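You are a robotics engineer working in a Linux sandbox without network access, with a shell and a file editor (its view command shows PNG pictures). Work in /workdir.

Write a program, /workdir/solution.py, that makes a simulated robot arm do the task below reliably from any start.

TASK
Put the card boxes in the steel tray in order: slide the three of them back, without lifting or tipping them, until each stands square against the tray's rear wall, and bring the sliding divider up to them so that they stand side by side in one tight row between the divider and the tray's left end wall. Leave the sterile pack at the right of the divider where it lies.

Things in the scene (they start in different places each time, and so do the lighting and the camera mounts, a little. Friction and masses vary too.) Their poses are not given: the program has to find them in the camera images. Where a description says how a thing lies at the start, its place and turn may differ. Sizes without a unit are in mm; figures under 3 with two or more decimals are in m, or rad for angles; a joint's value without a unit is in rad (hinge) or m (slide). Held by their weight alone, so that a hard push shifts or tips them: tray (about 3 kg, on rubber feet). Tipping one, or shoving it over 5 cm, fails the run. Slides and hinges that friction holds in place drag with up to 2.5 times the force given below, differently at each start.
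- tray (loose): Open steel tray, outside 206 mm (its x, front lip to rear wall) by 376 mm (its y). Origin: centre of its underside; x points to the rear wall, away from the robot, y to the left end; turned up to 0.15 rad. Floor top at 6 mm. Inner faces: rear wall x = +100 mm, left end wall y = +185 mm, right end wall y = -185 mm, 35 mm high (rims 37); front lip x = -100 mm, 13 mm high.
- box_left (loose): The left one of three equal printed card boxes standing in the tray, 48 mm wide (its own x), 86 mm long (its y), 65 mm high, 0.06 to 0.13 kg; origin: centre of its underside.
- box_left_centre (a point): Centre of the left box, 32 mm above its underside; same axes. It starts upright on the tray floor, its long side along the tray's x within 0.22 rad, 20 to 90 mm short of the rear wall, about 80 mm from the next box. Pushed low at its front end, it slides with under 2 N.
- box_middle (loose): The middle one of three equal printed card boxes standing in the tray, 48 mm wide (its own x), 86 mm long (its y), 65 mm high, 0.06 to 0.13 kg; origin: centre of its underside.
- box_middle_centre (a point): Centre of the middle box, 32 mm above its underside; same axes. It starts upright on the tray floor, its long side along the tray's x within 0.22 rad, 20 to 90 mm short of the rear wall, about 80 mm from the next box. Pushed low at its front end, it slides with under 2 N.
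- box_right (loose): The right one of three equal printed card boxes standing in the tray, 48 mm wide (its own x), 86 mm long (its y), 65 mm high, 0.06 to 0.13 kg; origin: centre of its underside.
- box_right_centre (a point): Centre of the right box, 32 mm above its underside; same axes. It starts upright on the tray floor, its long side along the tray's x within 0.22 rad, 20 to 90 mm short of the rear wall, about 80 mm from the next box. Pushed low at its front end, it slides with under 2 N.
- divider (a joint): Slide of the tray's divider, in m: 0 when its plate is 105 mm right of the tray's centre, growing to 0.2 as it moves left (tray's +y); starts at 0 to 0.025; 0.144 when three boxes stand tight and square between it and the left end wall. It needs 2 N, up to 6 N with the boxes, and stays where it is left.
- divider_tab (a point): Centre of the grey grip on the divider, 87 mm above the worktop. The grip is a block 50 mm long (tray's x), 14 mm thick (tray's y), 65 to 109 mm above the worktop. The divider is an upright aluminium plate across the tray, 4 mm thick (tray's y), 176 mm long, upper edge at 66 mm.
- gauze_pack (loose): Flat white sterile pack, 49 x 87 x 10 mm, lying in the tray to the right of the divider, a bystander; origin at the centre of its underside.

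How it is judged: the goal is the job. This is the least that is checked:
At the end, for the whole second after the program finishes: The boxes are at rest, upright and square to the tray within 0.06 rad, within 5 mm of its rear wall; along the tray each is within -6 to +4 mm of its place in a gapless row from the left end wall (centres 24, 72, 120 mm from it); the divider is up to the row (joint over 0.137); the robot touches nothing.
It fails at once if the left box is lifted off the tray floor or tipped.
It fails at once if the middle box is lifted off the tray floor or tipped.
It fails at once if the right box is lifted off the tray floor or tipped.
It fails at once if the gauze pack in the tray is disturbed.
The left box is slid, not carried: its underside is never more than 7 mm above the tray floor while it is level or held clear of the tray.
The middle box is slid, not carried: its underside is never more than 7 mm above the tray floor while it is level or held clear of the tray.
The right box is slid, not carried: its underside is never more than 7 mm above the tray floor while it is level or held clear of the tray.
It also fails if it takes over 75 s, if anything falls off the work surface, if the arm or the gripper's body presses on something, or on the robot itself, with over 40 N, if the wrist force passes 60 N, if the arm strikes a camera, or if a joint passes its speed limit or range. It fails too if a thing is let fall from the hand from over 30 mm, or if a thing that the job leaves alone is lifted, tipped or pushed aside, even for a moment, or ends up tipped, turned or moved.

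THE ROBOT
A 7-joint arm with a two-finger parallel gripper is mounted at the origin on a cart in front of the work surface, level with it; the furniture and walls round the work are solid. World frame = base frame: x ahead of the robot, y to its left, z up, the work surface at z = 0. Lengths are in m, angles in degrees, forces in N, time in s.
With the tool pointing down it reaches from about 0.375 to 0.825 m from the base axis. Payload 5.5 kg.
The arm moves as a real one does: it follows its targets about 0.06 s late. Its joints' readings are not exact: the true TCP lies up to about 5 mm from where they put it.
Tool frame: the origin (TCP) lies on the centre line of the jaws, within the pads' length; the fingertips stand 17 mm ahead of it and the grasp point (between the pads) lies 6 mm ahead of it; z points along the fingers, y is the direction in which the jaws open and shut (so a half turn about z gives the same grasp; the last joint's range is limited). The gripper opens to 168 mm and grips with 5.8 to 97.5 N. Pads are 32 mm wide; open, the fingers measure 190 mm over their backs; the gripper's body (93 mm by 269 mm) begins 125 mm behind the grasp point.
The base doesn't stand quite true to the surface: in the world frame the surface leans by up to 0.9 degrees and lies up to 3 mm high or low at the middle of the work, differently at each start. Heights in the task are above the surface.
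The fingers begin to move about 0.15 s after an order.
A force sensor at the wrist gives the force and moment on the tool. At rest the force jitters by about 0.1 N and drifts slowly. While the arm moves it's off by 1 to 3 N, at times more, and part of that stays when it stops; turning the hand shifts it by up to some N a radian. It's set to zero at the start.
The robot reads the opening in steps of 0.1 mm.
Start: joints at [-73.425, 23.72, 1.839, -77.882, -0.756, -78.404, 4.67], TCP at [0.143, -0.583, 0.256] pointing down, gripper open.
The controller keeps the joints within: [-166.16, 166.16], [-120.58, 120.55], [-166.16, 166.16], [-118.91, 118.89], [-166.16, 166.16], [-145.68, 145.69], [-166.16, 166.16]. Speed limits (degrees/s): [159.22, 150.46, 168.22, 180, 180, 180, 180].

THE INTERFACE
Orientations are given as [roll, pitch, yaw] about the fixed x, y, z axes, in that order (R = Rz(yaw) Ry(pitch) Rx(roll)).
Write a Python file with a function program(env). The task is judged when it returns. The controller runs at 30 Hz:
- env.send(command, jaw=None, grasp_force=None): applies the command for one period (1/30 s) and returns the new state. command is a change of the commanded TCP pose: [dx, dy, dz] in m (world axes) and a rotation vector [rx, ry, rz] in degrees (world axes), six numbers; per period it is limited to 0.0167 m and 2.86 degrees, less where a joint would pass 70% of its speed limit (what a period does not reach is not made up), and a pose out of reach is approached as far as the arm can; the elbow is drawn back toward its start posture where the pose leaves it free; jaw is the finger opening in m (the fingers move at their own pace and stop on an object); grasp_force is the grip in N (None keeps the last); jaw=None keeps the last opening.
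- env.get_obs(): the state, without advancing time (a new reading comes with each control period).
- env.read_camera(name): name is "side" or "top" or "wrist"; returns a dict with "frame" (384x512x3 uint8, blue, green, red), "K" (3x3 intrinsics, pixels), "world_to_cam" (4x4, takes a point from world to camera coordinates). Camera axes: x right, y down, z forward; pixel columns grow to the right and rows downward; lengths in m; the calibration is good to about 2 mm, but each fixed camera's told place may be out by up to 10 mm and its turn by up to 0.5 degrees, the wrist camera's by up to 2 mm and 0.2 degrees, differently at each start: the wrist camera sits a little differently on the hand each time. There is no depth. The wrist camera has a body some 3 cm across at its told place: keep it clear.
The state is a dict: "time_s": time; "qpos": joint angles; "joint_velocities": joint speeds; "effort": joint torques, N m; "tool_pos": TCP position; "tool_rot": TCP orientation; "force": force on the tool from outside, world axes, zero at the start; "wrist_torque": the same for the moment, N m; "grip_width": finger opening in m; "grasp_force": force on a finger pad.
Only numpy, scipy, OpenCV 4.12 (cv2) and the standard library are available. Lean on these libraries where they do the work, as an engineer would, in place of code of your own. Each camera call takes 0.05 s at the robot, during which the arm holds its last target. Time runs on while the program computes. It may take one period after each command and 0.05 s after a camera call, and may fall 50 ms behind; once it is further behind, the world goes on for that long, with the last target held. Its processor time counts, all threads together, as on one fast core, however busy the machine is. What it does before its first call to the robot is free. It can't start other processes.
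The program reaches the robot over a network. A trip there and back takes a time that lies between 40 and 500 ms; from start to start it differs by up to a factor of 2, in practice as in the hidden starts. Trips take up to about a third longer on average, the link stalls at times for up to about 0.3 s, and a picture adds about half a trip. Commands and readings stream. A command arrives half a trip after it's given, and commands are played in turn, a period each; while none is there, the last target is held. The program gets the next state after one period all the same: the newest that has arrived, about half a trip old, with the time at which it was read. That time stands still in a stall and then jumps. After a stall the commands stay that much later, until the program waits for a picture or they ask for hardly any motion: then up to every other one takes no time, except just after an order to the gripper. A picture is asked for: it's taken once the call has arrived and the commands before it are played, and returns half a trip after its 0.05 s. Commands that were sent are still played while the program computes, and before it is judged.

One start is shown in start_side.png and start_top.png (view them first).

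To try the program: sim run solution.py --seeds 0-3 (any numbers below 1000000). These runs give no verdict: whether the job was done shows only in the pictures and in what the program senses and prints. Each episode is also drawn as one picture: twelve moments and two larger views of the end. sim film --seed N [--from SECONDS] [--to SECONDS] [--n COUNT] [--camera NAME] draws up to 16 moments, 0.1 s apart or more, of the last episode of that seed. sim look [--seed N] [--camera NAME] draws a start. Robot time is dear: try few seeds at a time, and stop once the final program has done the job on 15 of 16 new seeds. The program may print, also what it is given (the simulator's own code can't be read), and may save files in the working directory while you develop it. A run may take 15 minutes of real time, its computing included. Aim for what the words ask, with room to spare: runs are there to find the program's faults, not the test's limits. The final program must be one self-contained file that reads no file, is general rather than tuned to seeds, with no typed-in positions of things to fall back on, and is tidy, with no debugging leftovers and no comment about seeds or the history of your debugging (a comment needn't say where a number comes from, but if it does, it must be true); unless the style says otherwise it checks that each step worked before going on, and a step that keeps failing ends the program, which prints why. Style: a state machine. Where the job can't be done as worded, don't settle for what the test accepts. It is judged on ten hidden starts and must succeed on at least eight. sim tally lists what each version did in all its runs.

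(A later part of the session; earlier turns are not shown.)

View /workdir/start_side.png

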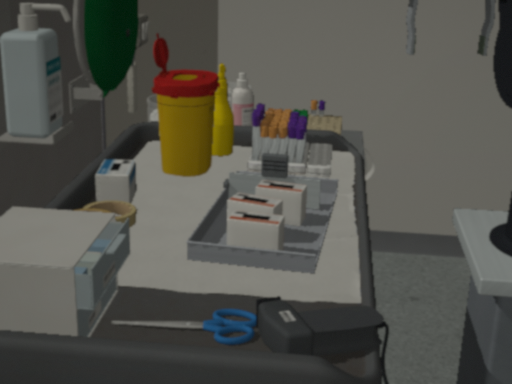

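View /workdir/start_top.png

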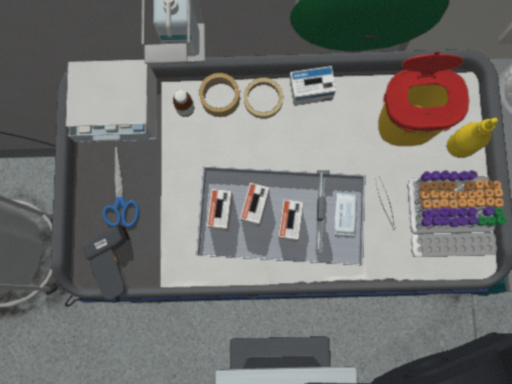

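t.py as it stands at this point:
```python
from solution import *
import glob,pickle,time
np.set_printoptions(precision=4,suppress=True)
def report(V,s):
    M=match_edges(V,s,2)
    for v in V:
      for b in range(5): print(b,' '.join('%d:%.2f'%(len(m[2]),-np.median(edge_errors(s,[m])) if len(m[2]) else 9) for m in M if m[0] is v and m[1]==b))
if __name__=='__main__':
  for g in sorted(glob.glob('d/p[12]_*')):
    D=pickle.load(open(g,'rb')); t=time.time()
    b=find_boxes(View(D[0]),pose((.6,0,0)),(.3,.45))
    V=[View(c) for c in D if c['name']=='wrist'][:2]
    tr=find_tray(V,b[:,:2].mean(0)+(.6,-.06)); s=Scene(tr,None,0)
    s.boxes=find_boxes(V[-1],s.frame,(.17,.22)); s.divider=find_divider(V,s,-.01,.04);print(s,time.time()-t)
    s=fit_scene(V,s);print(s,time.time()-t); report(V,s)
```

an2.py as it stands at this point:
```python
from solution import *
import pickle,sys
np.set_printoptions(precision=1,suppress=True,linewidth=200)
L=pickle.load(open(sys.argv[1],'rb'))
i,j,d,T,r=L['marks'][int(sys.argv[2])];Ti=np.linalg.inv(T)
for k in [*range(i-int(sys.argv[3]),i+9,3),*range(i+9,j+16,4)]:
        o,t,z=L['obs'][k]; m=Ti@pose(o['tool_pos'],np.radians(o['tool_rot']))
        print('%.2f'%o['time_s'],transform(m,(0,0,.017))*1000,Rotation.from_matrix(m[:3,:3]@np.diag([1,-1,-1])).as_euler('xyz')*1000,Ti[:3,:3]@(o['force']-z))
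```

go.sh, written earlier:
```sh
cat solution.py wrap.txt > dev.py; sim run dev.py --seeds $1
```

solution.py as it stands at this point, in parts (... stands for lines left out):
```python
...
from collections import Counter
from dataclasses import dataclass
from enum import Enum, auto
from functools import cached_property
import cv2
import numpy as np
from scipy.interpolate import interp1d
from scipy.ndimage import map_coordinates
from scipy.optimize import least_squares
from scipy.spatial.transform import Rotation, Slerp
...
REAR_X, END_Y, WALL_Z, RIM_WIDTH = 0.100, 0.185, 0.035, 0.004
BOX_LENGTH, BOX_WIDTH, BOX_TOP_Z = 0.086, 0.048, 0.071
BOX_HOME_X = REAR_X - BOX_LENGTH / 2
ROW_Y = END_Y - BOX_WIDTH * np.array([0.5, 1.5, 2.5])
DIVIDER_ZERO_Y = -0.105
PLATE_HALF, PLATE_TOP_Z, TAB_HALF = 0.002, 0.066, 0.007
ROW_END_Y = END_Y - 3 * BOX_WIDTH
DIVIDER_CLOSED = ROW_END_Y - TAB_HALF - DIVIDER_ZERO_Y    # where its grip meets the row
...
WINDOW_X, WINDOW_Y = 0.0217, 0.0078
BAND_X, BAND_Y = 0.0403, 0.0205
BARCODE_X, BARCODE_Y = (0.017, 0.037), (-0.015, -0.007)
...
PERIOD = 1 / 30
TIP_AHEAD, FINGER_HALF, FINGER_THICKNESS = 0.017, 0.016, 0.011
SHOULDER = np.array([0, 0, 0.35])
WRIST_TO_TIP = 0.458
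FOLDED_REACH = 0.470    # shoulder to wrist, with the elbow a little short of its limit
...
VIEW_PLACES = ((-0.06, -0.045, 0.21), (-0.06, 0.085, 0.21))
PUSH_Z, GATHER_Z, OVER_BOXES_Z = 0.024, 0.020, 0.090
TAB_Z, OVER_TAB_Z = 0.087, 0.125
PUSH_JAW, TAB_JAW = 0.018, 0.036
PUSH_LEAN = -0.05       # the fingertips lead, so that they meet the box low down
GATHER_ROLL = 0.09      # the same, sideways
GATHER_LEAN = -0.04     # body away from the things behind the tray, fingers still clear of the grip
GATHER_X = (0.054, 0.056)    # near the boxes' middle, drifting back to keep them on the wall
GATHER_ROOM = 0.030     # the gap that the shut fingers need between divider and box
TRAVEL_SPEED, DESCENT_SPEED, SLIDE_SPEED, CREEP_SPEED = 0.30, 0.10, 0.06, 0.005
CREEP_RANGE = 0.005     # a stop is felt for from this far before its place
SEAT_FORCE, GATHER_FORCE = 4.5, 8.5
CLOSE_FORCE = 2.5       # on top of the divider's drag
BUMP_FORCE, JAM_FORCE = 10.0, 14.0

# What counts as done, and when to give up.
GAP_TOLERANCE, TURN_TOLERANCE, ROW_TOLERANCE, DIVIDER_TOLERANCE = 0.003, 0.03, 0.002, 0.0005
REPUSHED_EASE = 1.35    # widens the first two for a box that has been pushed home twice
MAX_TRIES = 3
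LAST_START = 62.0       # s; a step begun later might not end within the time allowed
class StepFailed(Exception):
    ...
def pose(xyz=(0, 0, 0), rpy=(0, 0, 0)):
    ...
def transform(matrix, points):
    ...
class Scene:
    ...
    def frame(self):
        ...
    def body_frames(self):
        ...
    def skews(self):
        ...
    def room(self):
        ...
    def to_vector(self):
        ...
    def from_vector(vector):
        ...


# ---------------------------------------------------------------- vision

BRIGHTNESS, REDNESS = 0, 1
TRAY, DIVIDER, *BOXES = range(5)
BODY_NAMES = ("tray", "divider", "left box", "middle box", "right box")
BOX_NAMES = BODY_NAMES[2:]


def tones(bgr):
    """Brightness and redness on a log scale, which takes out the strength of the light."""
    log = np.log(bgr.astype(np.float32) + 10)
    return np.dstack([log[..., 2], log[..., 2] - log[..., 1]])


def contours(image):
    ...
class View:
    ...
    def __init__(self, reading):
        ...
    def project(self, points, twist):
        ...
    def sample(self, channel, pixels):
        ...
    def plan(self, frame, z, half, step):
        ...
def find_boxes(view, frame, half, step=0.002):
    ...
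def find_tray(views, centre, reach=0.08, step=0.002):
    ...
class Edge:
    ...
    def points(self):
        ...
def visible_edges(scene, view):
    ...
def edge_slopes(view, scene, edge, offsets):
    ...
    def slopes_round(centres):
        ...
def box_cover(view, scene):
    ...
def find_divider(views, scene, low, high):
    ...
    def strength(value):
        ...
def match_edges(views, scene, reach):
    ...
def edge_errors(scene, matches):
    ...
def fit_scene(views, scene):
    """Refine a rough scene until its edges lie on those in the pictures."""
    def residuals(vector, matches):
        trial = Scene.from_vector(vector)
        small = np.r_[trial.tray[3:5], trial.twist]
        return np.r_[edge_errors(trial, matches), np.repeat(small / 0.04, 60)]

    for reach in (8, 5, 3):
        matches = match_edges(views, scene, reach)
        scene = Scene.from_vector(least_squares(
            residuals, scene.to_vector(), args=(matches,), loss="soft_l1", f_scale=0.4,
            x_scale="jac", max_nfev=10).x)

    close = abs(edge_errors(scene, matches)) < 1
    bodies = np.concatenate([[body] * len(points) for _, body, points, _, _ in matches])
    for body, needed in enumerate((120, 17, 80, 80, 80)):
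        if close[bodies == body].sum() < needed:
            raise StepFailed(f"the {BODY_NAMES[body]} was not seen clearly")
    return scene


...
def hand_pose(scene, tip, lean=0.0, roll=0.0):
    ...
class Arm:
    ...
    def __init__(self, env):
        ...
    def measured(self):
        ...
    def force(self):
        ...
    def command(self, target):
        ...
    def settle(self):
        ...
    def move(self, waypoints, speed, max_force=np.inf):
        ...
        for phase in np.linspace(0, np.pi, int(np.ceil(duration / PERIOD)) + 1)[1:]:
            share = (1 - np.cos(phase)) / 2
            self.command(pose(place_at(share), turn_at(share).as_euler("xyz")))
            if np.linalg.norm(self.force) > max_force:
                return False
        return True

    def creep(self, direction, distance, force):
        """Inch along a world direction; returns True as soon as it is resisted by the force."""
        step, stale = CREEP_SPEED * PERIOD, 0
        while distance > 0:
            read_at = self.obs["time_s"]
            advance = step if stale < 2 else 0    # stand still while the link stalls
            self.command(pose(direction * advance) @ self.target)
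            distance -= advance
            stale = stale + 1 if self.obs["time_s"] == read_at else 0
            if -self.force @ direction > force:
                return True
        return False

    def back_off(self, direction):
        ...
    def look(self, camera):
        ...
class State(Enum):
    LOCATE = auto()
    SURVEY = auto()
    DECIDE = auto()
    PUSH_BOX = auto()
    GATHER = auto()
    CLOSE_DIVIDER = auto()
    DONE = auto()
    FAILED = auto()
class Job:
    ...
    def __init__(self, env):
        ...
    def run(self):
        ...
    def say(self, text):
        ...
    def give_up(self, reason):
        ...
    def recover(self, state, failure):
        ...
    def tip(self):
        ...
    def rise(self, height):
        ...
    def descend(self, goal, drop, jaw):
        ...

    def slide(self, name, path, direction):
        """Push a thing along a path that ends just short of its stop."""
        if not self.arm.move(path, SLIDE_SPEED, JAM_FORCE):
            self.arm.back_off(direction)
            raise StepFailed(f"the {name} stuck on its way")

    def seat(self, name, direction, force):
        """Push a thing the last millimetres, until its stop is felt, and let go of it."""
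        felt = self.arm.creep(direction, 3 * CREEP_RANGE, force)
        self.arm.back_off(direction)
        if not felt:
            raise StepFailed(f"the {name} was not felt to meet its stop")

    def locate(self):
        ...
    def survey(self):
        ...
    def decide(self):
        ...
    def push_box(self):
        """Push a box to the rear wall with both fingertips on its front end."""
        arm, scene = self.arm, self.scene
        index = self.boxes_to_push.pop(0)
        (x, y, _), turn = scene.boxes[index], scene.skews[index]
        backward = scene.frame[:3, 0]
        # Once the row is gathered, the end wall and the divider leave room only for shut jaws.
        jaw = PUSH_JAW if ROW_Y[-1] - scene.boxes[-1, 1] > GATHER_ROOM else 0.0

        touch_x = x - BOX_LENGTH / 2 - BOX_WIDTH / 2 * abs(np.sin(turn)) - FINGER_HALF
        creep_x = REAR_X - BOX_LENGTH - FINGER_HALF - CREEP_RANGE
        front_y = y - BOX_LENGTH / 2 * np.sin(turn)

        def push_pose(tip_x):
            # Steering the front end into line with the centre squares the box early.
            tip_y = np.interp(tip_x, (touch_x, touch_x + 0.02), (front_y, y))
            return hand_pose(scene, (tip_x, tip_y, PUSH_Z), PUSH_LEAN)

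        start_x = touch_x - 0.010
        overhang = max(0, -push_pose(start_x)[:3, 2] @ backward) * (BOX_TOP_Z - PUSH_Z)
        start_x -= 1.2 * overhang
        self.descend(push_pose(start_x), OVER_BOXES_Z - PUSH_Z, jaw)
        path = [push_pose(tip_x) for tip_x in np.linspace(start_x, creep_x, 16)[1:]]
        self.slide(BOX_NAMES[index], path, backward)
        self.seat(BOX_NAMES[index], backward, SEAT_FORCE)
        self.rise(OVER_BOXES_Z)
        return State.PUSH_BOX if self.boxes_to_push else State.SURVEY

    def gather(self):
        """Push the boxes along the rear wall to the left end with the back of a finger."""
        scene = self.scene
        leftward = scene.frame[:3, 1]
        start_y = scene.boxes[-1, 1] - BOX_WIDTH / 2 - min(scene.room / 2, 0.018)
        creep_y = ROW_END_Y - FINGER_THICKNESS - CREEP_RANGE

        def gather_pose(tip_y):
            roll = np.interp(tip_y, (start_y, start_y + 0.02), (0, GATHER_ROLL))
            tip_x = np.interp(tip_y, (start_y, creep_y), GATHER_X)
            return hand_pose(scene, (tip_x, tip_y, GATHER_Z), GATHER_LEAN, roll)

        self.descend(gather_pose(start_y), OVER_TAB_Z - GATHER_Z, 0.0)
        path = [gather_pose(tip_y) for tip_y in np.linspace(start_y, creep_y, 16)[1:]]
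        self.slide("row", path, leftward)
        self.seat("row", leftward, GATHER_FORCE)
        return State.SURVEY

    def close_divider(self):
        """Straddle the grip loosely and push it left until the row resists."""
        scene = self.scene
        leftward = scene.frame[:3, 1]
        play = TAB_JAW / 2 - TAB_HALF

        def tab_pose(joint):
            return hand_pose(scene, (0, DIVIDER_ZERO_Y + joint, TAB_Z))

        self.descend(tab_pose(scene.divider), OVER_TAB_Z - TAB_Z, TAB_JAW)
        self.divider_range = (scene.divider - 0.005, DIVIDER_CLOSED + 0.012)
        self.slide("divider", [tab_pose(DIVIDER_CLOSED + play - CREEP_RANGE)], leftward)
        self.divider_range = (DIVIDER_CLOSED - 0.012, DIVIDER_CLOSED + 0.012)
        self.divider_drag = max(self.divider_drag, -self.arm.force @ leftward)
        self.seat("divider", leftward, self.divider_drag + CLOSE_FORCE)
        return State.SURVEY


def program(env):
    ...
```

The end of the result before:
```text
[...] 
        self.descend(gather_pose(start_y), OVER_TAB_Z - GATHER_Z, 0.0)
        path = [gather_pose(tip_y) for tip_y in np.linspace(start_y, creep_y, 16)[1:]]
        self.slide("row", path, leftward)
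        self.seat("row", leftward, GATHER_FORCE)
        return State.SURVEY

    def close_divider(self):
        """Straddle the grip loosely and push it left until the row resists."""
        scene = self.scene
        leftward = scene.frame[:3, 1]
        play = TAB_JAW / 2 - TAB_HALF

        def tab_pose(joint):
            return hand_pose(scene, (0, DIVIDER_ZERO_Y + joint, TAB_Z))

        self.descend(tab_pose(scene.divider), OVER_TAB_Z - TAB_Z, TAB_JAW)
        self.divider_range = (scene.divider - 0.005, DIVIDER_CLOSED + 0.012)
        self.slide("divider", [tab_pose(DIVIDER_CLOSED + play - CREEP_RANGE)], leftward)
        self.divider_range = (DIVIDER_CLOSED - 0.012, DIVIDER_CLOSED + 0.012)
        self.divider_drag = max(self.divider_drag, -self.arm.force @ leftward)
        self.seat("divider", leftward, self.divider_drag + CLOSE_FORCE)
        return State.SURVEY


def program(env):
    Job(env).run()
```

```bash
cd /workdir; python3 - <<'E'
s=open('solution.py').read()
def rep(a,b):
    global s
    assert a in s,a
    s=s.replace(a,b)
rep("""        # Once the row is gathered, the end wall and the divider leave room only for shut jaws.
        jaw = PUSH_JAW if ROW_Y[-1] - scene.boxes[-1, 1] > GATHER_ROOM else 0.0
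""","""        if scene.boxes[-1, 1] > ROW_END_Y:
            # In the gathered row only shut jaws fit, and the grip may be in their way.
            jaw, approach_z, end_y = 0.0, OVER_TAB_Z, y
        else:
            # The fingers have yet to fit between the boxes and the divider.
            clear_y = scene.boxes[-1, 1] - scene.room + GATHER_ROOM + 0.005
            jaw, approach_z, end_y = PUSH_JAW, OVER_BOXES_Z, max(y, clear_y)
""")
rep("(front_y, y))","(front_y, end_y))")
rep("OVER_BOXES_Z - PUSH_Z, jaw","approach_z - PUSH_Z, jaw")
rep("""        small = np.r_[trial.tray[3:5], trial.twist]
""","""        # The tray's lean and the twist are small; repeated, this is not taken for an outlier.
        small = np.r_[trial.tray[3:5], trial.twist]
""")
rep("enumerate((120, 17, 80, 80, 80))","enumerate(POINTS_NEEDED)")
rep("BOX_NAMES = BODY_NAMES[2:]\n","BOX_NAMES = BODY_NAMES[2:]\nPOINTS_NEEDED = (120, 17, 80, 80, 80)    # edge points of each body that must fit within a pixel\n")
open('solution.py','w').write(s)
E
sim run solution.py --seeds 1000-1003
```

```text
seed 1000: ran (49.82 s, 3.23 s of it while the program computed)
  peaks (forces smoothed over 0.04 s; joint_speed as a share of its limit): {'wrist_N': 21.62, 'joint_speed': 0.26}
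  printed:
      5.8 s  boxes [58.  42.3 51.6] mm from the rear wall, [22.3 46.7 84.6] mm from a tight row, turned [ 0.115 -0.139  0.057] rad; divider at 0.0088
     25.8 s  boxes [1.1 1.1 0.9] mm from the rear wall, [24.6 46.5 85.1] mm from a tight row, turned [-0.002  0.003 -0.002] rad; divider at 0.0089
     37.3 s  boxes [2.8 2.6 3. ] mm from the rear wall, [ 0.3 -0.6 -1.5] mm from a tight row, turned [0.025 0.023 0.024] rad; divider at 0.0092
     47.9 s  boxes [1.9 1.8 2.7] mm from the rear wall, [ 0.9  0.1 -0.8] mm from a tight row, turned [0.022 0.02  0.022] rad; divider at 0.1397
     47.9 s  DONE: the boxes stand in a tight row against the rear wall
seed 1001: ran (50.5 s, 3.02 s of it while the program computed)
  peaks (forces smoothed over 0.04 s; joint_speed as a share of its limit): {'wrist_N': 14.53, 'joint_speed': 0.27}
  printed:
      5.9 s  boxes [101.5  71.8  45.5] mm from the rear wall, [18.5 51.5 80.1] mm from a tight row, turned [-0.024  0.132  0.056] rad; divider at 0.0092
     27.1 s  boxes [1. 1. 1.] mm from the rear wall, [21.5 52.9 80.3] mm from a tight row, turned [0.003 0.    0.004] rad; divider at 0.0092
     38.3 s  boxes [1.4 1.6 1.6] mm from the rear wall, [ 0.4 -0.3 -1.1] mm from a tight row, turned [0.    0.006 0.004] rad; divider at 0.0091
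     48.6 s  boxes [1.4 1.4 1.4] mm from the rear wall, [ 0.6 -0.  -0.9] mm from a tight row, turned [ 0.    -0.     0.001] rad; divider at 0.1406
     48.6 s  DONE: the boxes stand in a tight row against the rear wall
seed 1002: ran (51.94 s, 3.08 s of it while the program computed)
  peaks (forces smoothed over 0.04 s; joint_speed as a share of its limit): {'wrist_N': 18.58, 'joint_speed': 0.25}
  printed:
      5.8 s  boxes [47.5 41.8 79.3] mm from the rear wall, [19.8 48.2 90.1] mm from a tight row, turned [ 0.028 -0.041  0.122] rad; divider at 0.0213
     27.8 s  boxes [1.2 1.3 1.2] mm from the rear wall, [21.  49.7 88.2] mm from a tight row, turned [ 0.002 -0.006 -0.006] rad; divider at 0.0212
     39.3 s  boxes [2.3 2.1 2.9] mm from the rear wall, [ 0.4 -0.6 -1.7] mm from a tight row, turned [0.01  0.009 0.007] rad; divider at 0.0215
     50.0 s  boxes [0.8 0.8 2.1] mm from the rear wall, [ 1.   0.1 -1. ] mm from a tight row, turned [0.003 0.003 0.002] rad; divider at 0.1406
     50.0 s  DONE: the boxes stand in a tight row against the rear wall
seed 1003: ran (50.53 s, 3.03 s of it while the program computed)
  peaks (forces smoothed over 0.04 s; joint_speed as a share of its limit): {'wrist_N': 15.8, 'joint_speed': 0.23}
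  printed:
      5.7 s  boxes [47.5 49.5 64.2] mm from the rear wall, [16.3 54.3 87.2] mm from a tight row, turned [0.047 0.094 0.01 ] rad; divider at 0.0127
     26.6 s  boxes [1.4 1.2 1. ] mm from the rear wall, [16.8 54.7 86.9] mm from a tight row, turned [0.005 0.004 0.004] rad; divider at 0.0130
     38.2 s  boxes [1.3 1.4 1.8] mm from the rear wall, [ 0.7 -0.1 -1. ] mm from a tight row, turned [0.001 0.002 0.001] rad; divider at 0.0129
     48.6 s  boxes [1.4 1.5 2.1] mm from the rear wall, [ 0.7 -0.  -0.8] mm from a tight row, turned [0.004 0.    0.001] rad; divider at 0.1405
     48.6 s  DONE: the boxes stand in a tight row against the rear wall
seed 1000 drawn, picture: /workdir/pics/film_23_1000.png
seed 1001 drawn, picture: /workdir/pics/film_23_1001.png
seed 1002 drawn, picture: /workdir/pics/film_23_1002.png
seed 1003 drawn, picture: /workdir/pics/film_23_1003.png
4 run
```

```bash
cd /workdir; sh go.sh 1000 | grep -E "peaks|pkl"; cat > an3.py <<'E'
from t import *
import glob,os
np.set_printoptions(precision=1,linewidth=200)
for g in sorted(glob.glob('d/r_*'),key=os.path.getmtime)[-5:]:
    L=pickle.load(open(g,'rb')); print(g)
    for i,j,d,T,r in L['marks']:
        F=np.array([T[:3,:3].T@(o['force']-z) for o,t,z in L['obs'][i-40:j+16]]);print(F[np.linalg.norm(F,axis=1).argmax()],end=' ')
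    S=[Scene.from_vector(v) for v in L['scenes']]; print('\n tray',[((s.tray-S[0].tray)[[0,1,5]]*1000) for s in S[1:]])
    P=[min((View(c) for c in p),key=lambda v:v.eye[1]).plan(s.frame@pose((0,-.145,0)),.014,(.09,.028),.0005)[...,1] for p,s in((L['pics'][1:3],S[0]),(L['pics'][-2:],S[-1]))]
    print(' pack shift mm',np.array(cv2.phaseCorrelate(*[cv2.GaussianBlur(p,(0,0),1.5) for p in P],cv2.createHanningWindow(P[0].shape[::-1],cv2.CV_32F))[0])*.5)
E
python3 an3.py; python3 an2.py $(ls -t d/r_*|head -1) 3 24
```

```text
  peaks (forces smoothed over 0.04 s; joint_speed as a share of its limit): {'wrist_N': 20.32, 'joint_speed': 0.26}
    d/r_2097.pkl
d/r_2995.pkl
[-9.8  1.5  8.7] [-10.5  -0.4   9.4] [-9.4  1.4  8.5] [ -1.3 -14.6   4.9] [  2.5 -12.1  -0.1] 
 tray [array([-0.1,  0.2,  1.9]), array([ 0. ,  0.1, -0.5]), array([-0.1,  0.3,  1.6])]
 pack shift mm [0.1 0.2]
d/r_0355.pkl
[-8.9 -0.9  8. ] [-10.2   0.6   8.8] [-9.3  0.8  7.7] [ -1.8 -13.7   5.9] [  3.1 -11.7   2.2] 
 tray [array([ 0.1, -0.1, -1.5]), array([ 0.1, -0.4, -2.7]), array([0.1, 0. , 1.7])]
 pack shift mm [-0.1 -0.2]
d/r_7857.pkl
[-8.8 -0.1  8.5] [-9.6  0.9  8.4] [-9.2  1.7  8.3] [ -1.6 -16.    6.7] [  4.6 -16.3   1.5] 
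 tray [array([-0.1,  0.1,  2.2]), array([ 0.1, -0.2, -0.7]), array([-0.1, -0.1,  0. ])]
 pack shift mm [0.1 0.5]
d/r_5845.pkl
[-8.6 -0.   6.3] [-9.7  4.   5.7] [-8.9  0.4  7.4] [  0.5 -13.3   3.2] [  2.9 -11.1  -1. ] 
 tray [array([-0.3,  0. , -0.8]), array([-0.2, -0.2, -2.4]), array([-0.1,  0.2,  3.8])]
 pack shift mm [-0.1 -0.3]
d/r_2097.pkl
[-10.7  -0.5   9.5] [-10.    1.2   8.4] [-10.5   2.4   8.9] [ -3.4 -20.1   9.4] [  5.7 -15.7   1.8] 
 tray [array([-0.3,  0. ,  0.2]), array([ 0. , -0.4, -3.6]), array([-0.2, -0.2, -3.4])]
 pack shift mm [0.5 1.1]
30.27 [ 55.4 -34.6  20.7] [ 91.5 -41.9 -17. ] [ 0.1 -1.8  0.7]
30.37 [ 54.8 -25.1  20.8] [ 92.2 -40.7 -14.7] [-0.2 -1.7  1.1]
30.47 [ 54.  -15.   20.9] [ 92.6 -39.3 -12.3] [ 0.1 -0.4  1.4]
30.57 [53.2 -6.7 21. ] [ 91.2 -38.1 -10.5] [-0.1 -2.   0.9]
30.67 [52.8 -0.5 21.1] [ 90.5 -37.6 -10.6] [ 0.4 -2.  -0. ]
30.77 [53.1  5.6 21.1] [ 89.8 -38.5 -11.1] [-0.8 -2.3  1.1]
30.85 [54.  10.2 21. ] [ 89.2 -39.3 -11.4] [-1.4 -4.5  3.1]
30.85 [54.  10.2 21. ] [ 89.2 -39.3 -11.4] [-1.4 -4.5  3.1]
31.07 [55.2 19.9 20.6] [ 89.3 -40.  -10. ] [-1.2 -4.8  4.8]
31.18 [55.2 20.2 20.5] [ 89.4 -40.  -10. ] [-1.8 -5.6  4.6]
31.27 [55.3 21.2 20.5] [ 89.3 -39.8 -12.5] [-2.1 -6.   4.1]
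31.38 [55.3 23.2 20.5] [ 89.3 -39.8 -12.2] [-1.4 -5.5  4.5]
31.50 [55.4 24.4 20.5] [ 89.4 -39.8 -11.5] [-1.6 -6.1  4.3]
31.64 [55.4 25.  20.5] [ 89.5 -39.8 -11.9] [-1.  -5.6  4.1]
31.77 [55.4 25.5 20.5] [ 89.4 -39.9 -11.9] [-1.3 -6.5  4.9]
31.90 [55.5 26.1 20.5] [ 89.3 -40.  -12. ] [-1.2 -6.4  5.1]
32.03 [55.5 26.8 20.5] [ 89.4 -40.1 -12.1] [-1.2 -5.9  4. ]
32.17 [55.5 27.5 20.5] [ 89.5 -40.  -12.2] [-1.6 -5.6  4. ]
32.30 [55.5 28.4 20.5] [ 89.6 -40.  -12. ] [-1.6 -5.7  4.1]
32.44 [55.6 29.4 20.5] [ 89.7 -40.  -11.3] [-1.9 -5.7  4.4]
32.58 [55.7 30.  20.5] [ 89.6 -40.3 -11.3] [-2.  -6.2  4.5]
32.70 [55.7 30.6 20.5] [ 89.7 -40.4 -11.5] [-1.7 -5.8  4.2]
32.83 [55.7 31.3 20.5] [ 89.8 -40.5 -11.6] [-1.4 -6.1  3.8]
32.98 [55.8 31.7 20.5] [ 89.2 -40.5 -11.2] [-2.  -9.1  5.2]
33.11 [55.8 31.8 20.5] [ 88.5 -40.5 -10.8] [ -2.6 -13.4   6.2]
33.24 [55.7 31.9 20.5] [ 87.8 -40.5 -10.6] [ -3.1 -17.5   8. ]
33.38 [55.7 32.  20.5] [ 87.2 -40.5 -10.3] [ -3.4 -19.7   9. ]
33.51 [56.1 31.2 20.5] [ 87.5 -41.3  -6.5] [-0.  -0.8  0.9]
```

```bash
cd /workdir; python3 - <<'E'
s=open('solution.py').read()
def rep(a,b):
    global s
    assert a in s,a
    s=s.replace(a,b)
rep("SLIDE_SPEED, CREEP_SPEED = 0.30, 0.10, 0.06, 0.005\n","SLIDE_SPEED = 0.30, 0.10, 0.06\nBOX_CREEP_SPEED, ROW_CREEP_SPEED = 0.005, 0.003    # slow, because the force is read late\n")
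rep("def creep(self, direction, distance, force)","def creep(self, direction, distance, speed, force)")
rep("CREEP_SPEED * PERIOD","speed * PERIOD")
rep("def seat(self, name, direction, force)","def seat(self, name, direction, speed, force)")
rep("3 * CREEP_RANGE, force","3 * CREEP_RANGE, speed, force")
rep("backward, SEAT_FORCE","backward, BOX_CREEP_SPEED, SEAT_FORCE")
rep("leftward, GATHER_FORCE","leftward, ROW_CREEP_SPEED, GATHER_FORCE")
rep("leftward, self.divider_drag +","leftward, ROW_CREEP_SPEED, self.divider_drag +")
open('solution.py','w').write(s)
E
sim run solution.py --seeds 2000-2003 | tee v1.txt | grep -v drawn
```

```text
seed 2000: ran (52.48 s, 3.06 s of it while the program computed)
  peaks (forces smoothed over 0.04 s; joint_speed as a share of its limit): {'wrist_N': 17.55, 'joint_speed': 0.25}
  printed:
      5.9 s  boxes [49.4 60.8 47.6] mm from the rear wall, [24.1 56.  85.2] mm from a tight row, turned [0.18  0.094 0.065] rad; divider at 0.0075
     26.8 s  boxes [1.2 0.8 0.9] mm from the rear wall, [26.  57.6 85.4] mm from a tight row, turned [-0.002  0.002  0.   ] rad; divider at 0.0075
     39.3 s  boxes [2.1 2.9 2.1] mm from the rear wall, [ 0.9  0.  -0.9] mm from a tight row, turned [0.026 0.026 0.026] rad; divider at 0.0078
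     50.5 s  boxes [1.7 2.7 1.9] mm from the rear wall, [ 1.2  0.3 -0.7] mm from a tight row, turned [0.024 0.022 0.024] rad; divider at 0.1394
     50.5 s  DONE: the boxes stand in a tight row against the rear wall
seed 2001: ran (54.64 s, 2.98 s of it while the program computed)
  peaks (forces smoothed over 0.04 s; joint_speed as a share of its limit): {'wrist_N': 21.51, 'joint_speed': 0.28}
  printed:
      6.5 s  boxes [46.2 53.4 44.3] mm from the rear wall, [15.2 47.5 81.5] mm from a tight row, turned [-0.014 -0.08  -0.193] rad; divider at 0.0205
     29.0 s  boxes [1.7 1.6 1.3] mm from the rear wall, [16.4 49.6 81.3] mm from a tight row, turned [ 0.001 -0.003  0.002] rad; divider at 0.0208
     41.3 s  boxes [1.5 1.3 1.4] mm from the rear wall, [ 0.3 -0.7 -1.6] mm from a tight row, turned [0.001 0.003 0.002] rad; divider at 0.0209
     52.7 s  boxes [1.2 1.  1.4] mm from the rear wall, [ 0.3 -0.5 -1.5] mm from a tight row, turned [-0.001  0.001  0.004] rad; divider at 0.1411
     52.7 s  DONE: the boxes stand in a tight row against the rear wall
seed 2002: ran (51.8 s, 3.07 s of it while the program computed)
  peaks (forces smoothed over 0.04 s; joint_speed as a share of its limit): {'wrist_N': 12.2, 'joint_speed': 0.26}
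  printed:
      5.8 s  boxes [79.1 74.8 43.7] mm from the rear wall, [16.3 46.9 77.2] mm from a tight row, turned [0.073 0.075 0.017] rad; divider at 0.0123
     26.7 s  boxes [1.6 1.3 1.2] mm from the rear wall, [17.1 47.5 77.7] mm from a tight row, turned [-0.     0.002  0.   ] rad; divider at 0.0123
     38.4 s  boxes [1.6 1.5 1.6] mm from the rear wall, [ 0.4 -0.6 -1.4] mm from a tight row, turned [0.004 0.003 0.005] rad; divider at 0.0123
     49.9 s  boxes [1.4 1.1 1.7] mm from the rear wall, [ 0.8 -0.2 -1. ] mm from a tight row, turned [0.003 0.005 0.005] rad; divider at 0.1404
     49.9 s  DONE: the boxes stand in a tight row against the rear wall
seed 2003: ran (50.4 s, 3.08 s of it while the program computed)
  peaks (forces smoothed over 0.04 s; joint_speed as a share of its limit): {'wrist_N': 11.56, 'joint_speed': 0.24}
  printed:
      5.5 s  boxes [36.6 49.3 59.1] mm from the rear wall, [23.1 56.2 83.4] mm from a tight row, turned [-0.114 -0.064 -0.034] rad; divider at 0.0016
     25.6 s  boxes [1.2 1.1 1.1] mm from the rear wall, [23.8 56.6 82.9] mm from a tight row, turned [-0.     0.003 -0.003] rad; divider at 0.0016
     37.2 s  boxes [2.5 2.4 2.6] mm from the rear wall, [-0.3 -1.1 -2.1] mm from a tight row, turned [0.008 0.009 0.009] rad; divider at 0.0019
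     48.5 s  boxes [1.8 1.9 2.2] mm from the rear wall, [ 0.2 -0.6 -1.5] mm from a tight row, turned [0.005 0.003 0.001] rad; divider at 0.1411
     48.5 s  DONE: the boxes stand in a tight row against the rear wall
4 run
```

```bash
cd /workdir; sh go.sh 2001 | grep -E "peaks|pkl"; python3 an3.py | tail -4; f=$(ls -t d/r_*|head -1); python3 - $f <<'E'
from t import *
import sys
np.set_printoptions(precision=1)
L=pickle.load(open(sys.argv[1],'rb'));Ti=np.linalg.inv(L['marks'][0][3])
k=np.argmax([np.linalg.norm(o['force']-z) for o,t,z in L['obs']])
for o,t,z in L['obs'][k-40:k+8:2]: print(o['time_s'],transform(Ti@t,(0,0,.017))*1000,transform(Ti@pose(o['tool_pos'],np.radians(o['tool_rot'])),(0,0,.017))*1000,Ti[:3,:3]@(o['force']-z))
E
```

```text
  peaks (forces smoothed over 0.04 s; joint_speed as a share of its limit): {'wrist_N': 20.54, 'joint_speed': 0.28}
    d/r_8338.pkl
d/r_8338.pkl
[-10.5   1.7   9.6] [-15.8   3.5  13.6] [-10.2   1.    9.7] [ -1.  -13.2   5.2] [  2.3 -10.   -0.8] 
 tray [array([-0. , -0.3, -0.5]), array([ 0. , -0.2, -0.4]), array([-0.2, -0. ,  2.2])]
 pack shift mm [0.  0.6]
17.45 [ -3.  145.7  24. ] [ -5.6 145.8  24.8] [-1.   0.   0.9]
17.525 [ -2.7 145.7  24. ] [ -5.3 145.7  24.7] [-1.7  0.4  2.3]
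17.5917 [ -2.3 145.7  24. ] [ -4.9 145.5  24.6] [-1.6  0.4  2.5]
17.6583 [ -2.  145.7  24. ] [ -4.6 145.4  24.5] [-1.6  0.5  2.6]
17.725 [ -1.7 145.7  24. ] [ -4.2 145.4  24.5] [-1.8  0.4  2.5]
17.7917 [ -1.3 145.7  24. ] [ -3.8 145.3  24.5] [-1.8  0.2  2.2]
17.85 [ -1.  145.7  24. ] [ -3.5 145.3  24.5] [-1.6  0.1  2. ]
17.9167 [ -0.7 145.7  24. ] [ -3.1 145.3  24.5] [-1.6  0.3  1.7]
17.9917 [ -0.3 145.7  24. ] [ -2.7 145.2  24.6] [-1.3  0.4  1.7]
18.05 [  0.  145.7  24. ] [ -2.4 145.2  24.5] [-1.5  0.1  1.7]
18.125 [  0.3 145.7  24. ] [ -2.2 145.4  24.5] [-1.4 -0.1  1.9]
18.1917 [  0.7 145.7  24. ] [ -1.9 145.4  24.5] [-2.  -0.1  2.3]
18.2583 [  1.  145.7  24. ] [ -1.7 145.4  24.5] [-3.8  1.   3.4]
18.325 [  1.3 145.7  24. ] [ -1.6 145.4  24.5] [-5.6  1.4  5.2]
18.3917 [  0.3 145.7  24. ] [ -1.6 145.4  24.4] [-7.2  1.5  6.5]
18.45 [ -2.4 145.7  24. ] [ -1.6 145.4  24.4] [-8.6  1.7  7.5]
18.5167 [ -5.4 145.7  24. ] [ -1.5 145.3  24.4] [-10.    2.    9.2]
18.5917 [ -7.4 145.7  24. ] [ -1.5 145.3  24.3] [-11.8   2.5  10.8]
18.6583 [ -7.7 145.7  24.7] [ -1.5 145.3  24.3] [-13.1   3.1  11.9]
18.7167 [ -7.7 145.7  30.3] [ -1.5 145.3  24.2] [-14.2   2.5  12.1]
18.7833 [ -7.7 145.6  40.5] [ -1.5 145.2  24.2] [-15.8   3.5  13.6]
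18.8583 [ -7.8 145.4  53.5] [ -1.5 145.2  24.2] [-15.4   2.6  13. ]
18.9167 [ -7.9 145.3  67.2] [ -1.6 145.1  24. ] [-2.6  1.9  3.5]
18.9833 [ -7.9 145.2  79.1] [ -2.9 145.   23.2] [ 1.2 -0.5  0.9]
```

```bash
cd /workdir; sim run solution.py --seeds 2004-2009 > v2.txt; grep -v -E "drawn|printed" v2.txt | sed 's/ mm from the rear wall//;s/ mm from a tight row//;s/(forces.*limit)//'
```

```text
seed 2004: ran (48.2 s, 3.02 s of it while the program computed)
  peaks : {'wrist_N': 11.14, 'joint_speed': 0.24}
      5.2 s  boxes [56.9 61.3 53.8], [24.3 49.3 81.8], turned [ 0.023 -0.055  0.123] rad; divider at 0.0236
     24.5 s  boxes [0.8 0.9 0.8], [24.8 48.9 81.1], turned [ 0.003 -0.001  0.002] rad; divider at 0.0235
     35.9 s  boxes [1.4 1.9 1.8], [ 0.6 -0.2 -1.3], turned [0.008 0.007 0.004] rad; divider at 0.0236
     46.3 s  boxes [1.1 1.8 1.9], [ 0.9  0.  -1.1], turned [0.006 0.004 0.007] rad; divider at 0.1404
     46.3 s  DONE: the boxes stand in a tight row against the rear wall
seed 2005: ran (51.68 s, 3.08 s of it while the program computed)
  peaks : {'wrist_N': 11.51, 'joint_speed': 0.28}
      5.7 s  boxes [82.6 66.6 40.6], [18.1 48.4 80.8], turned [0.085 0.046 0.195] rad; divider at 0.0153
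     25.6 s  boxes [1.4 1.4 1.5], [18.5 48.5 80.6], turned [ 0.002  0.002 -0.001] rad; divider at 0.0156
     38.0 s  boxes [2.4 2.5 2.5], [ 0.2 -0.6 -1.4], turned [0.007 0.007 0.006] rad; divider at 0.0159
     49.7 s  boxes [1.6 1.7 2. ], [ 0.4 -0.3 -1.1], turned [0.005 0.004 0.004] rad; divider at 0.1407
     49.7 s  DONE: the boxes stand in a tight row against the rear wall
seed 2006: ran (50.28 s, 3.03 s of it while the program computed)
  peaks : {'wrist_N': 11.68, 'joint_speed': 0.28}
      5.4 s  boxes [65.7 71.  59.9], [18.1 45.8 85.9], turned [-0.002  0.029 -0.103] rad; divider at 0.0103
     25.9 s  boxes [1.6 1.5 1.4], [19.7 46.2 86.8], turned [ 0.005  0.004 -0.002] rad; divider at 0.0104
     37.7 s  boxes [2.1 1.8 1.7], [ 0.3 -0.6 -1.6], turned [0.006 0.003 0.005] rad; divider at 0.0103
     48.4 s  boxes [1.2 1.3 1.4], [ 0.7 -0.1 -1.1], turned [0.002 0.001 0.002] rad; divider at 0.1408
     48.4 s  DONE: the boxes stand in a tight row against the rear wall
seed 2007: ran (65.4 s, 3.69 s of it while the program computed)
  peaks : {'wrist_N': 13.5, 'joint_speed': 0.27}
      6.0 s  boxes [79.6 60.2 72.1], [22.3 51.8 85.9], turned [ 0.017 -0.033  0.012] rad; divider at 0.0241
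     29.1 s  boxes [1.  0.9 0.9], [23.1 52.6 84.6], turned [-0.001 -0.001  0.002] rad; divider at 0.0241
     39.5 s  boxes [1.3 1.3 1.2], [5.7 4.9 4. ], turned [0.004 0.002 0.003] rad; divider at 0.0242
     50.8 s  boxes [1.6 1.6 1.4], [ 0.3 -0.6 -1.1], turned [0.005 0.005 0.005] rad; divider at 0.0241
     63.4 s  boxes [1.3 1.4 1.4], [ 0.4 -0.4 -1.2], turned [-0.001  0.    -0.   ] rad; divider at 0.1409
     63.4 s  DONE: the boxes stand in a tight row against the rear wall
seed 2008: ran (52.81 s, 3.05 s of it while the program computed)
  peaks : {'wrist_N': 14.96, 'joint_speed': 0.24}
      5.6 s  boxes [70.6 46.3 59.1], [15.7 47.5 85.8], turned [ 0.192 -0.027 -0.151] rad; divider at 0.0120
     27.6 s  boxes [0.9 1.  0.9], [20.2 47.8 85.7], turned [-0.001 -0.001  0.001] rad; divider at 0.0119
     39.7 s  boxes [1.8 1.8 1.9], [ 0.6 -0.4 -1.3], turned [0.001 0.001 0.   ] rad; divider at 0.0120
     50.8 s  boxes [1.5 1.6 1.6], [ 0.7 -0.3 -1.1], turned [-0.001  0.003  0.001] rad; divider at 0.1405
     50.8 s  DONE: the boxes stand in a tight row against the rear wall
seed 2009: ran (54.43 s, 2.87 s of it while the program computed)
  peaks : {'wrist_N': 12.6, 'joint_speed': 0.25}
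      5.6 s  boxes [66.5 77.4 75.9], [22.9 51.3 97.1], turned [-0.091  0.044 -0.113] rad; divider at 0.0065
     28.5 s  boxes [0.9 0.8 0.7], [24.  52.8 96.9], turned [0.001 0.002 0.002] rad; divider at 0.0064
     40.8 s  boxes [0.6 0.7 0.9], [ 0.9  0.1 -0.9], turned [ 0.001 -0.003  0.001] rad; divider at 0.0055
     52.5 s  boxes [0.6 0.6 1. ], [ 1.   0.3 -0.8], turned [ 0.001 -0.001 -0.001] rad; divider at 0.1404
     52.5 s  DONE: the boxes stand in a tight row against the rear wall
6 run
```

```bash
cd /workdir; sim run solution.py --seeds 2010-2015 > v3.txt; grep -v -E "drawn|printed" v3.txt | sed 's/ mm from the rear wall//;s/ mm from a tight row//;s/(forces.*limit)//'; python3 -c "
import cv2,numpy as np,re
F=re.findall(r'picture: (\S+)',''.join(open(f'v{i}.txt').read() for i in (1,2,3)))
a=[cv2.putText(cv2.resize(cv2.imread(f)[690:960,30:490],(391,230),interpolation=cv2.INTER_AREA),f[-8:-4],(5,220),0,.6,(0,0,255),2) for f in F]
cv2.imwrite('m.png',np.vstack([np.hstack(a[i:i+4]) for i in range(0,16,4)]))"; sim tally
```

View /workdir/m.png

```text
seed 2010: ran (51.85 s, 3.08 s of it while the program computed)
  peaks : {'wrist_N': 12.69, 'joint_speed': 0.24}
      5.7 s  boxes [43.  70.3 78.2], [18.9 52.4 87.2], turned [ 0.166 -0.112 -0.054] rad; divider at 0.0082
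     26.2 s  boxes [1.5 1.1 0.9], [18.2 53.1 86.7], turned [0.005 0.005 0.002] rad; divider at 0.0085
     38.5 s  boxes [1.3 1.4 2.5], [ 0.5 -0.4 -1.3], turned [0.008 0.007 0.006] rad; divider at 0.0087
     50.0 s  boxes [1.  1.2 2.3], [ 0.6 -0.2 -1.3], turned [0.003 0.003 0.005] rad; divider at 0.1408
     50.0 s  DONE: the boxes stand in a tight row against the rear wall
seed 2011: ran (60.18 s, 3.64 s of it while the program computed)
  peaks : {'wrist_N': 19.58, 'joint_speed': 0.26}
      5.8 s  boxes [51.9 60.7 55.3], [20.4 54.2 87.5], turned [0.177 0.194 0.162] rad; divider at 0.0135
     26.2 s  boxes [1.1 1.  1. ], [22.2 57.  87.4], turned [ 0.003 -0.001 -0.002] rad; divider at 0.0137
     32.2 s  GATHER: the row stuck on its way; looking again
     35.3 s  boxes [1.5 1.4 1.2], [12.7 11.8 11. ], turned [0.002 0.004 0.001] rad; divider at 0.0136
     46.7 s  boxes [2.3 2.3 2.4], [ 0.6 -0.2 -1. ], turned [-0.001 -0.002 -0.   ] rad; divider at 0.0139
     58.3 s  boxes [1.5 1.8 2. ], [ 0.9  0.1 -0.7], turned [-0.005 -0.004 -0.003] rad; divider at 0.1404
     58.3 s  DONE: the boxes stand in a tight row against the rear wall
seed 2012: ran (51.88 s, 3.02 s of it while the program computed)
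  peaks : {'wrist_N': 11.55, 'joint_speed': 0.27}
      5.3 s  boxes [65.1 85.4 65.9], [17.2 40.8 82.1], turned [0.094 0.016 0.148] rad; divider at 0.0195
     26.8 s  boxes [1.2 1.2 1.2], [18.6 41.2 81.4], turned [ 0.002  0.003 -0.001] rad; divider at 0.0197
     38.6 s  boxes [1.1 1.2 1.4], [ 0.5 -0.7 -1.5], turned [0.001 0.004 0.005] rad; divider at 0.0197
     49.9 s  boxes [1.1 1.2 1.6], [ 0.9 -0.1 -0.8], turned [0.003 0.002 0.002] rad; divider at 0.1408
     49.9 s  DONE: the boxes stand in a tight row against the rear wall
seed 2013: ran (51.59 s, 3.15 s of it while the program computed)
  peaks : {'wrist_N': 11.77, 'joint_speed': 0.25}
      5.5 s  boxes [70.8 62.3 51.4], [18.3 53.7 76.9], turned [-0.161 -0.045  0.175] rad; divider at 0.0221
     25.5 s  boxes [1.3 1.2 1.3], [19.2 54.5 77. ], turned [-0.003  0.007  0.004] rad; divider at 0.0218
     37.8 s  boxes [1.7 2.  2. ], [ 0.  -0.6 -1.6], turned [0.005 0.004 0.006] rad; divider at 0.0220
     49.6 s  boxes [0.9 1.8 1.7], [ 0.4 -0.2 -0.9], turned [-0.     0.003  0.003] rad; divider at 0.1407
     49.6 s  DONE: the boxes stand in a tight row against the rear wall
seed 2014: ran (53.96 s, 3.06 s of it while the program computed)
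  peaks : {'wrist_N': 16.48, 'joint_speed': 0.25}
      5.7 s  boxes [50.2 48.5 40.2], [20.  47.7 79.8], turned [ 0.154  0.051 -0.046] rad; divider at 0.0187
     26.8 s  boxes [1.1 1.1 1. ], [22.2 48.6 80. ], turned [0.005 0.006 0.003] rad; divider at 0.0188
     40.1 s  boxes [2.  1.7 1.7], [ 0.5 -0.2 -1.1], turned [0.005 0.005 0.002] rad; divider at 0.0189
     52.0 s  boxes [1.3 1.2 1.3], [ 0.8  0.1 -0.8], turned [0.003 0.002 0.004] rad; divider at 0.1402
     52.0 s  DONE: the boxes stand in a tight row against the rear wall
seed 2015: ran (48.28 s, 2.95 s of it while the program computed)
  peaks : {'wrist_N': 11.86, 'joint_speed': 0.26}
      5.2 s  boxes [27.4 54.  40.2], [26.  54.7 79.1], turned [-0.246 -0.056 -0.038] rad; divider at 0.0167
     24.4 s  boxes [1.7 1.7 1.7], [25.4 55.4 78.4], turned [-0.    -0.01  -0.003] rad; divider at 0.0168
     35.5 s  boxes [2.  2.3 1.8], [-0.2 -0.9 -1.9], turned [0.003 0.005 0.005] rad; divider at 0.0171
     46.3 s  boxes [1.6 1.8 1.6], [ 0.2 -0.5 -1.4], turned [-0.  0.  0.] rad; divider at 0.1411
     46.3 s  DONE: the boxes stand in a tight row against the rear wall
6 run
versions 1-1: 1 runs
version 2, p1.py: 1 runs, on seeds 1; peak wrist force 2 N, highest fall 0 mm, largest shift of a thing to be left alone 0 mm
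version 3, p2.py: 6 runs, on seeds 2-7; peak wrist force 3 N, highest fall 0 mm, largest shift of a thing to be left alone 0 mm
version 4, dev.py: 1 runs, on seeds 1; peak wrist force 13 N, highest fall 0 mm, largest shift of a thing to be left alone 0 mm
version 5, dev.py: 2 runs, on seeds 2-3; peak wrist force 15 N, highest fall 0 mm, largest shift of a thing to be left alone 0 mm
version 6, dev.py: 1 runs, on seeds 2; peak wrist force 13 N, highest fall 0 mm, largest shift of a thing to be left alone 0 mm
version 7, dev.py: 1 runs, on seeds 2; peak wrist force 13 N, highest fall 0 mm, largest shift of a thing to be left alone 0 mm
version 8, dev.py: 3 runs, on seeds 12,34,54; peak wrist force 15 N, highest fall 0 mm, largest shift of a thing to be left alone 0 mm
version 9, dev.py: 3 runs, on seeds 12,27,54; peak wrist force 17 N, highest fall 0 mm, largest shift of a thing to be left alone 0 mm
version 10, solution.py: 4 runs, on seeds 1000-1003; peak wrist force 22 N, highest fall 0 mm, largest shift of a thing to be left alone 0 mm
version 11, dev.py: 1 runs, on seeds 1000; peak wrist force 20 N, highest fall 0 mm, largest shift of a thing to be left alone 0 mm
version 12, solution.py as it stands: 16 runs, on seeds 2000-2015; peak wrist force 22 N, highest fall 0 mm, largest shift of a thing to be left alone 0 mm
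version 13, dev.py: 1 runs, on seeds 2001; peak wrist force 20 N, highest fall 0 mm, largest shift of a thing to be left alone 0 mm
```

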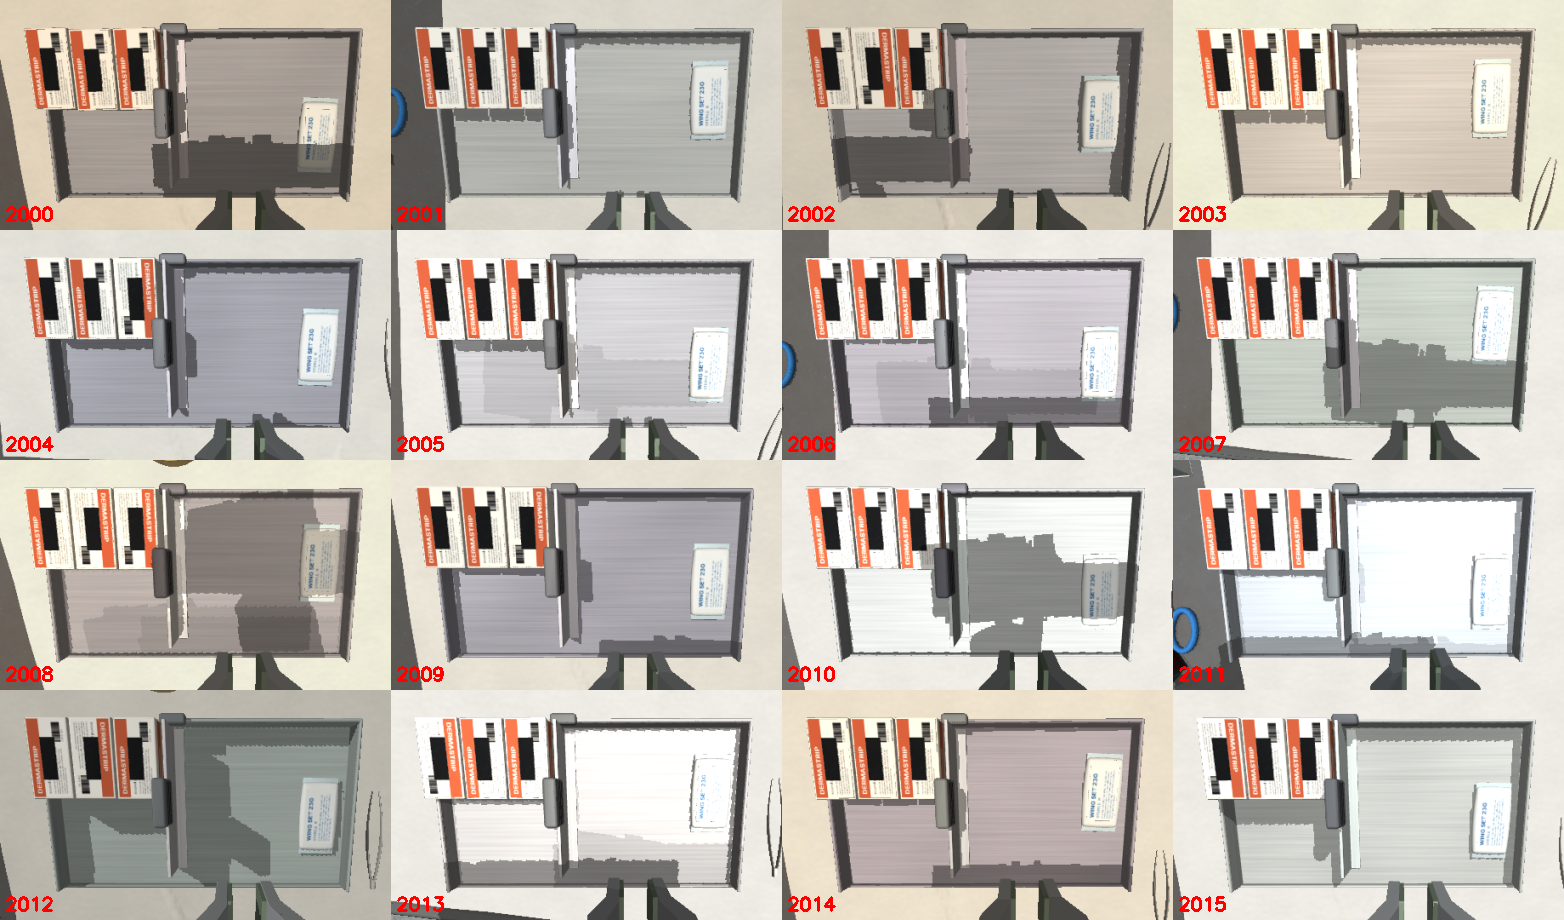

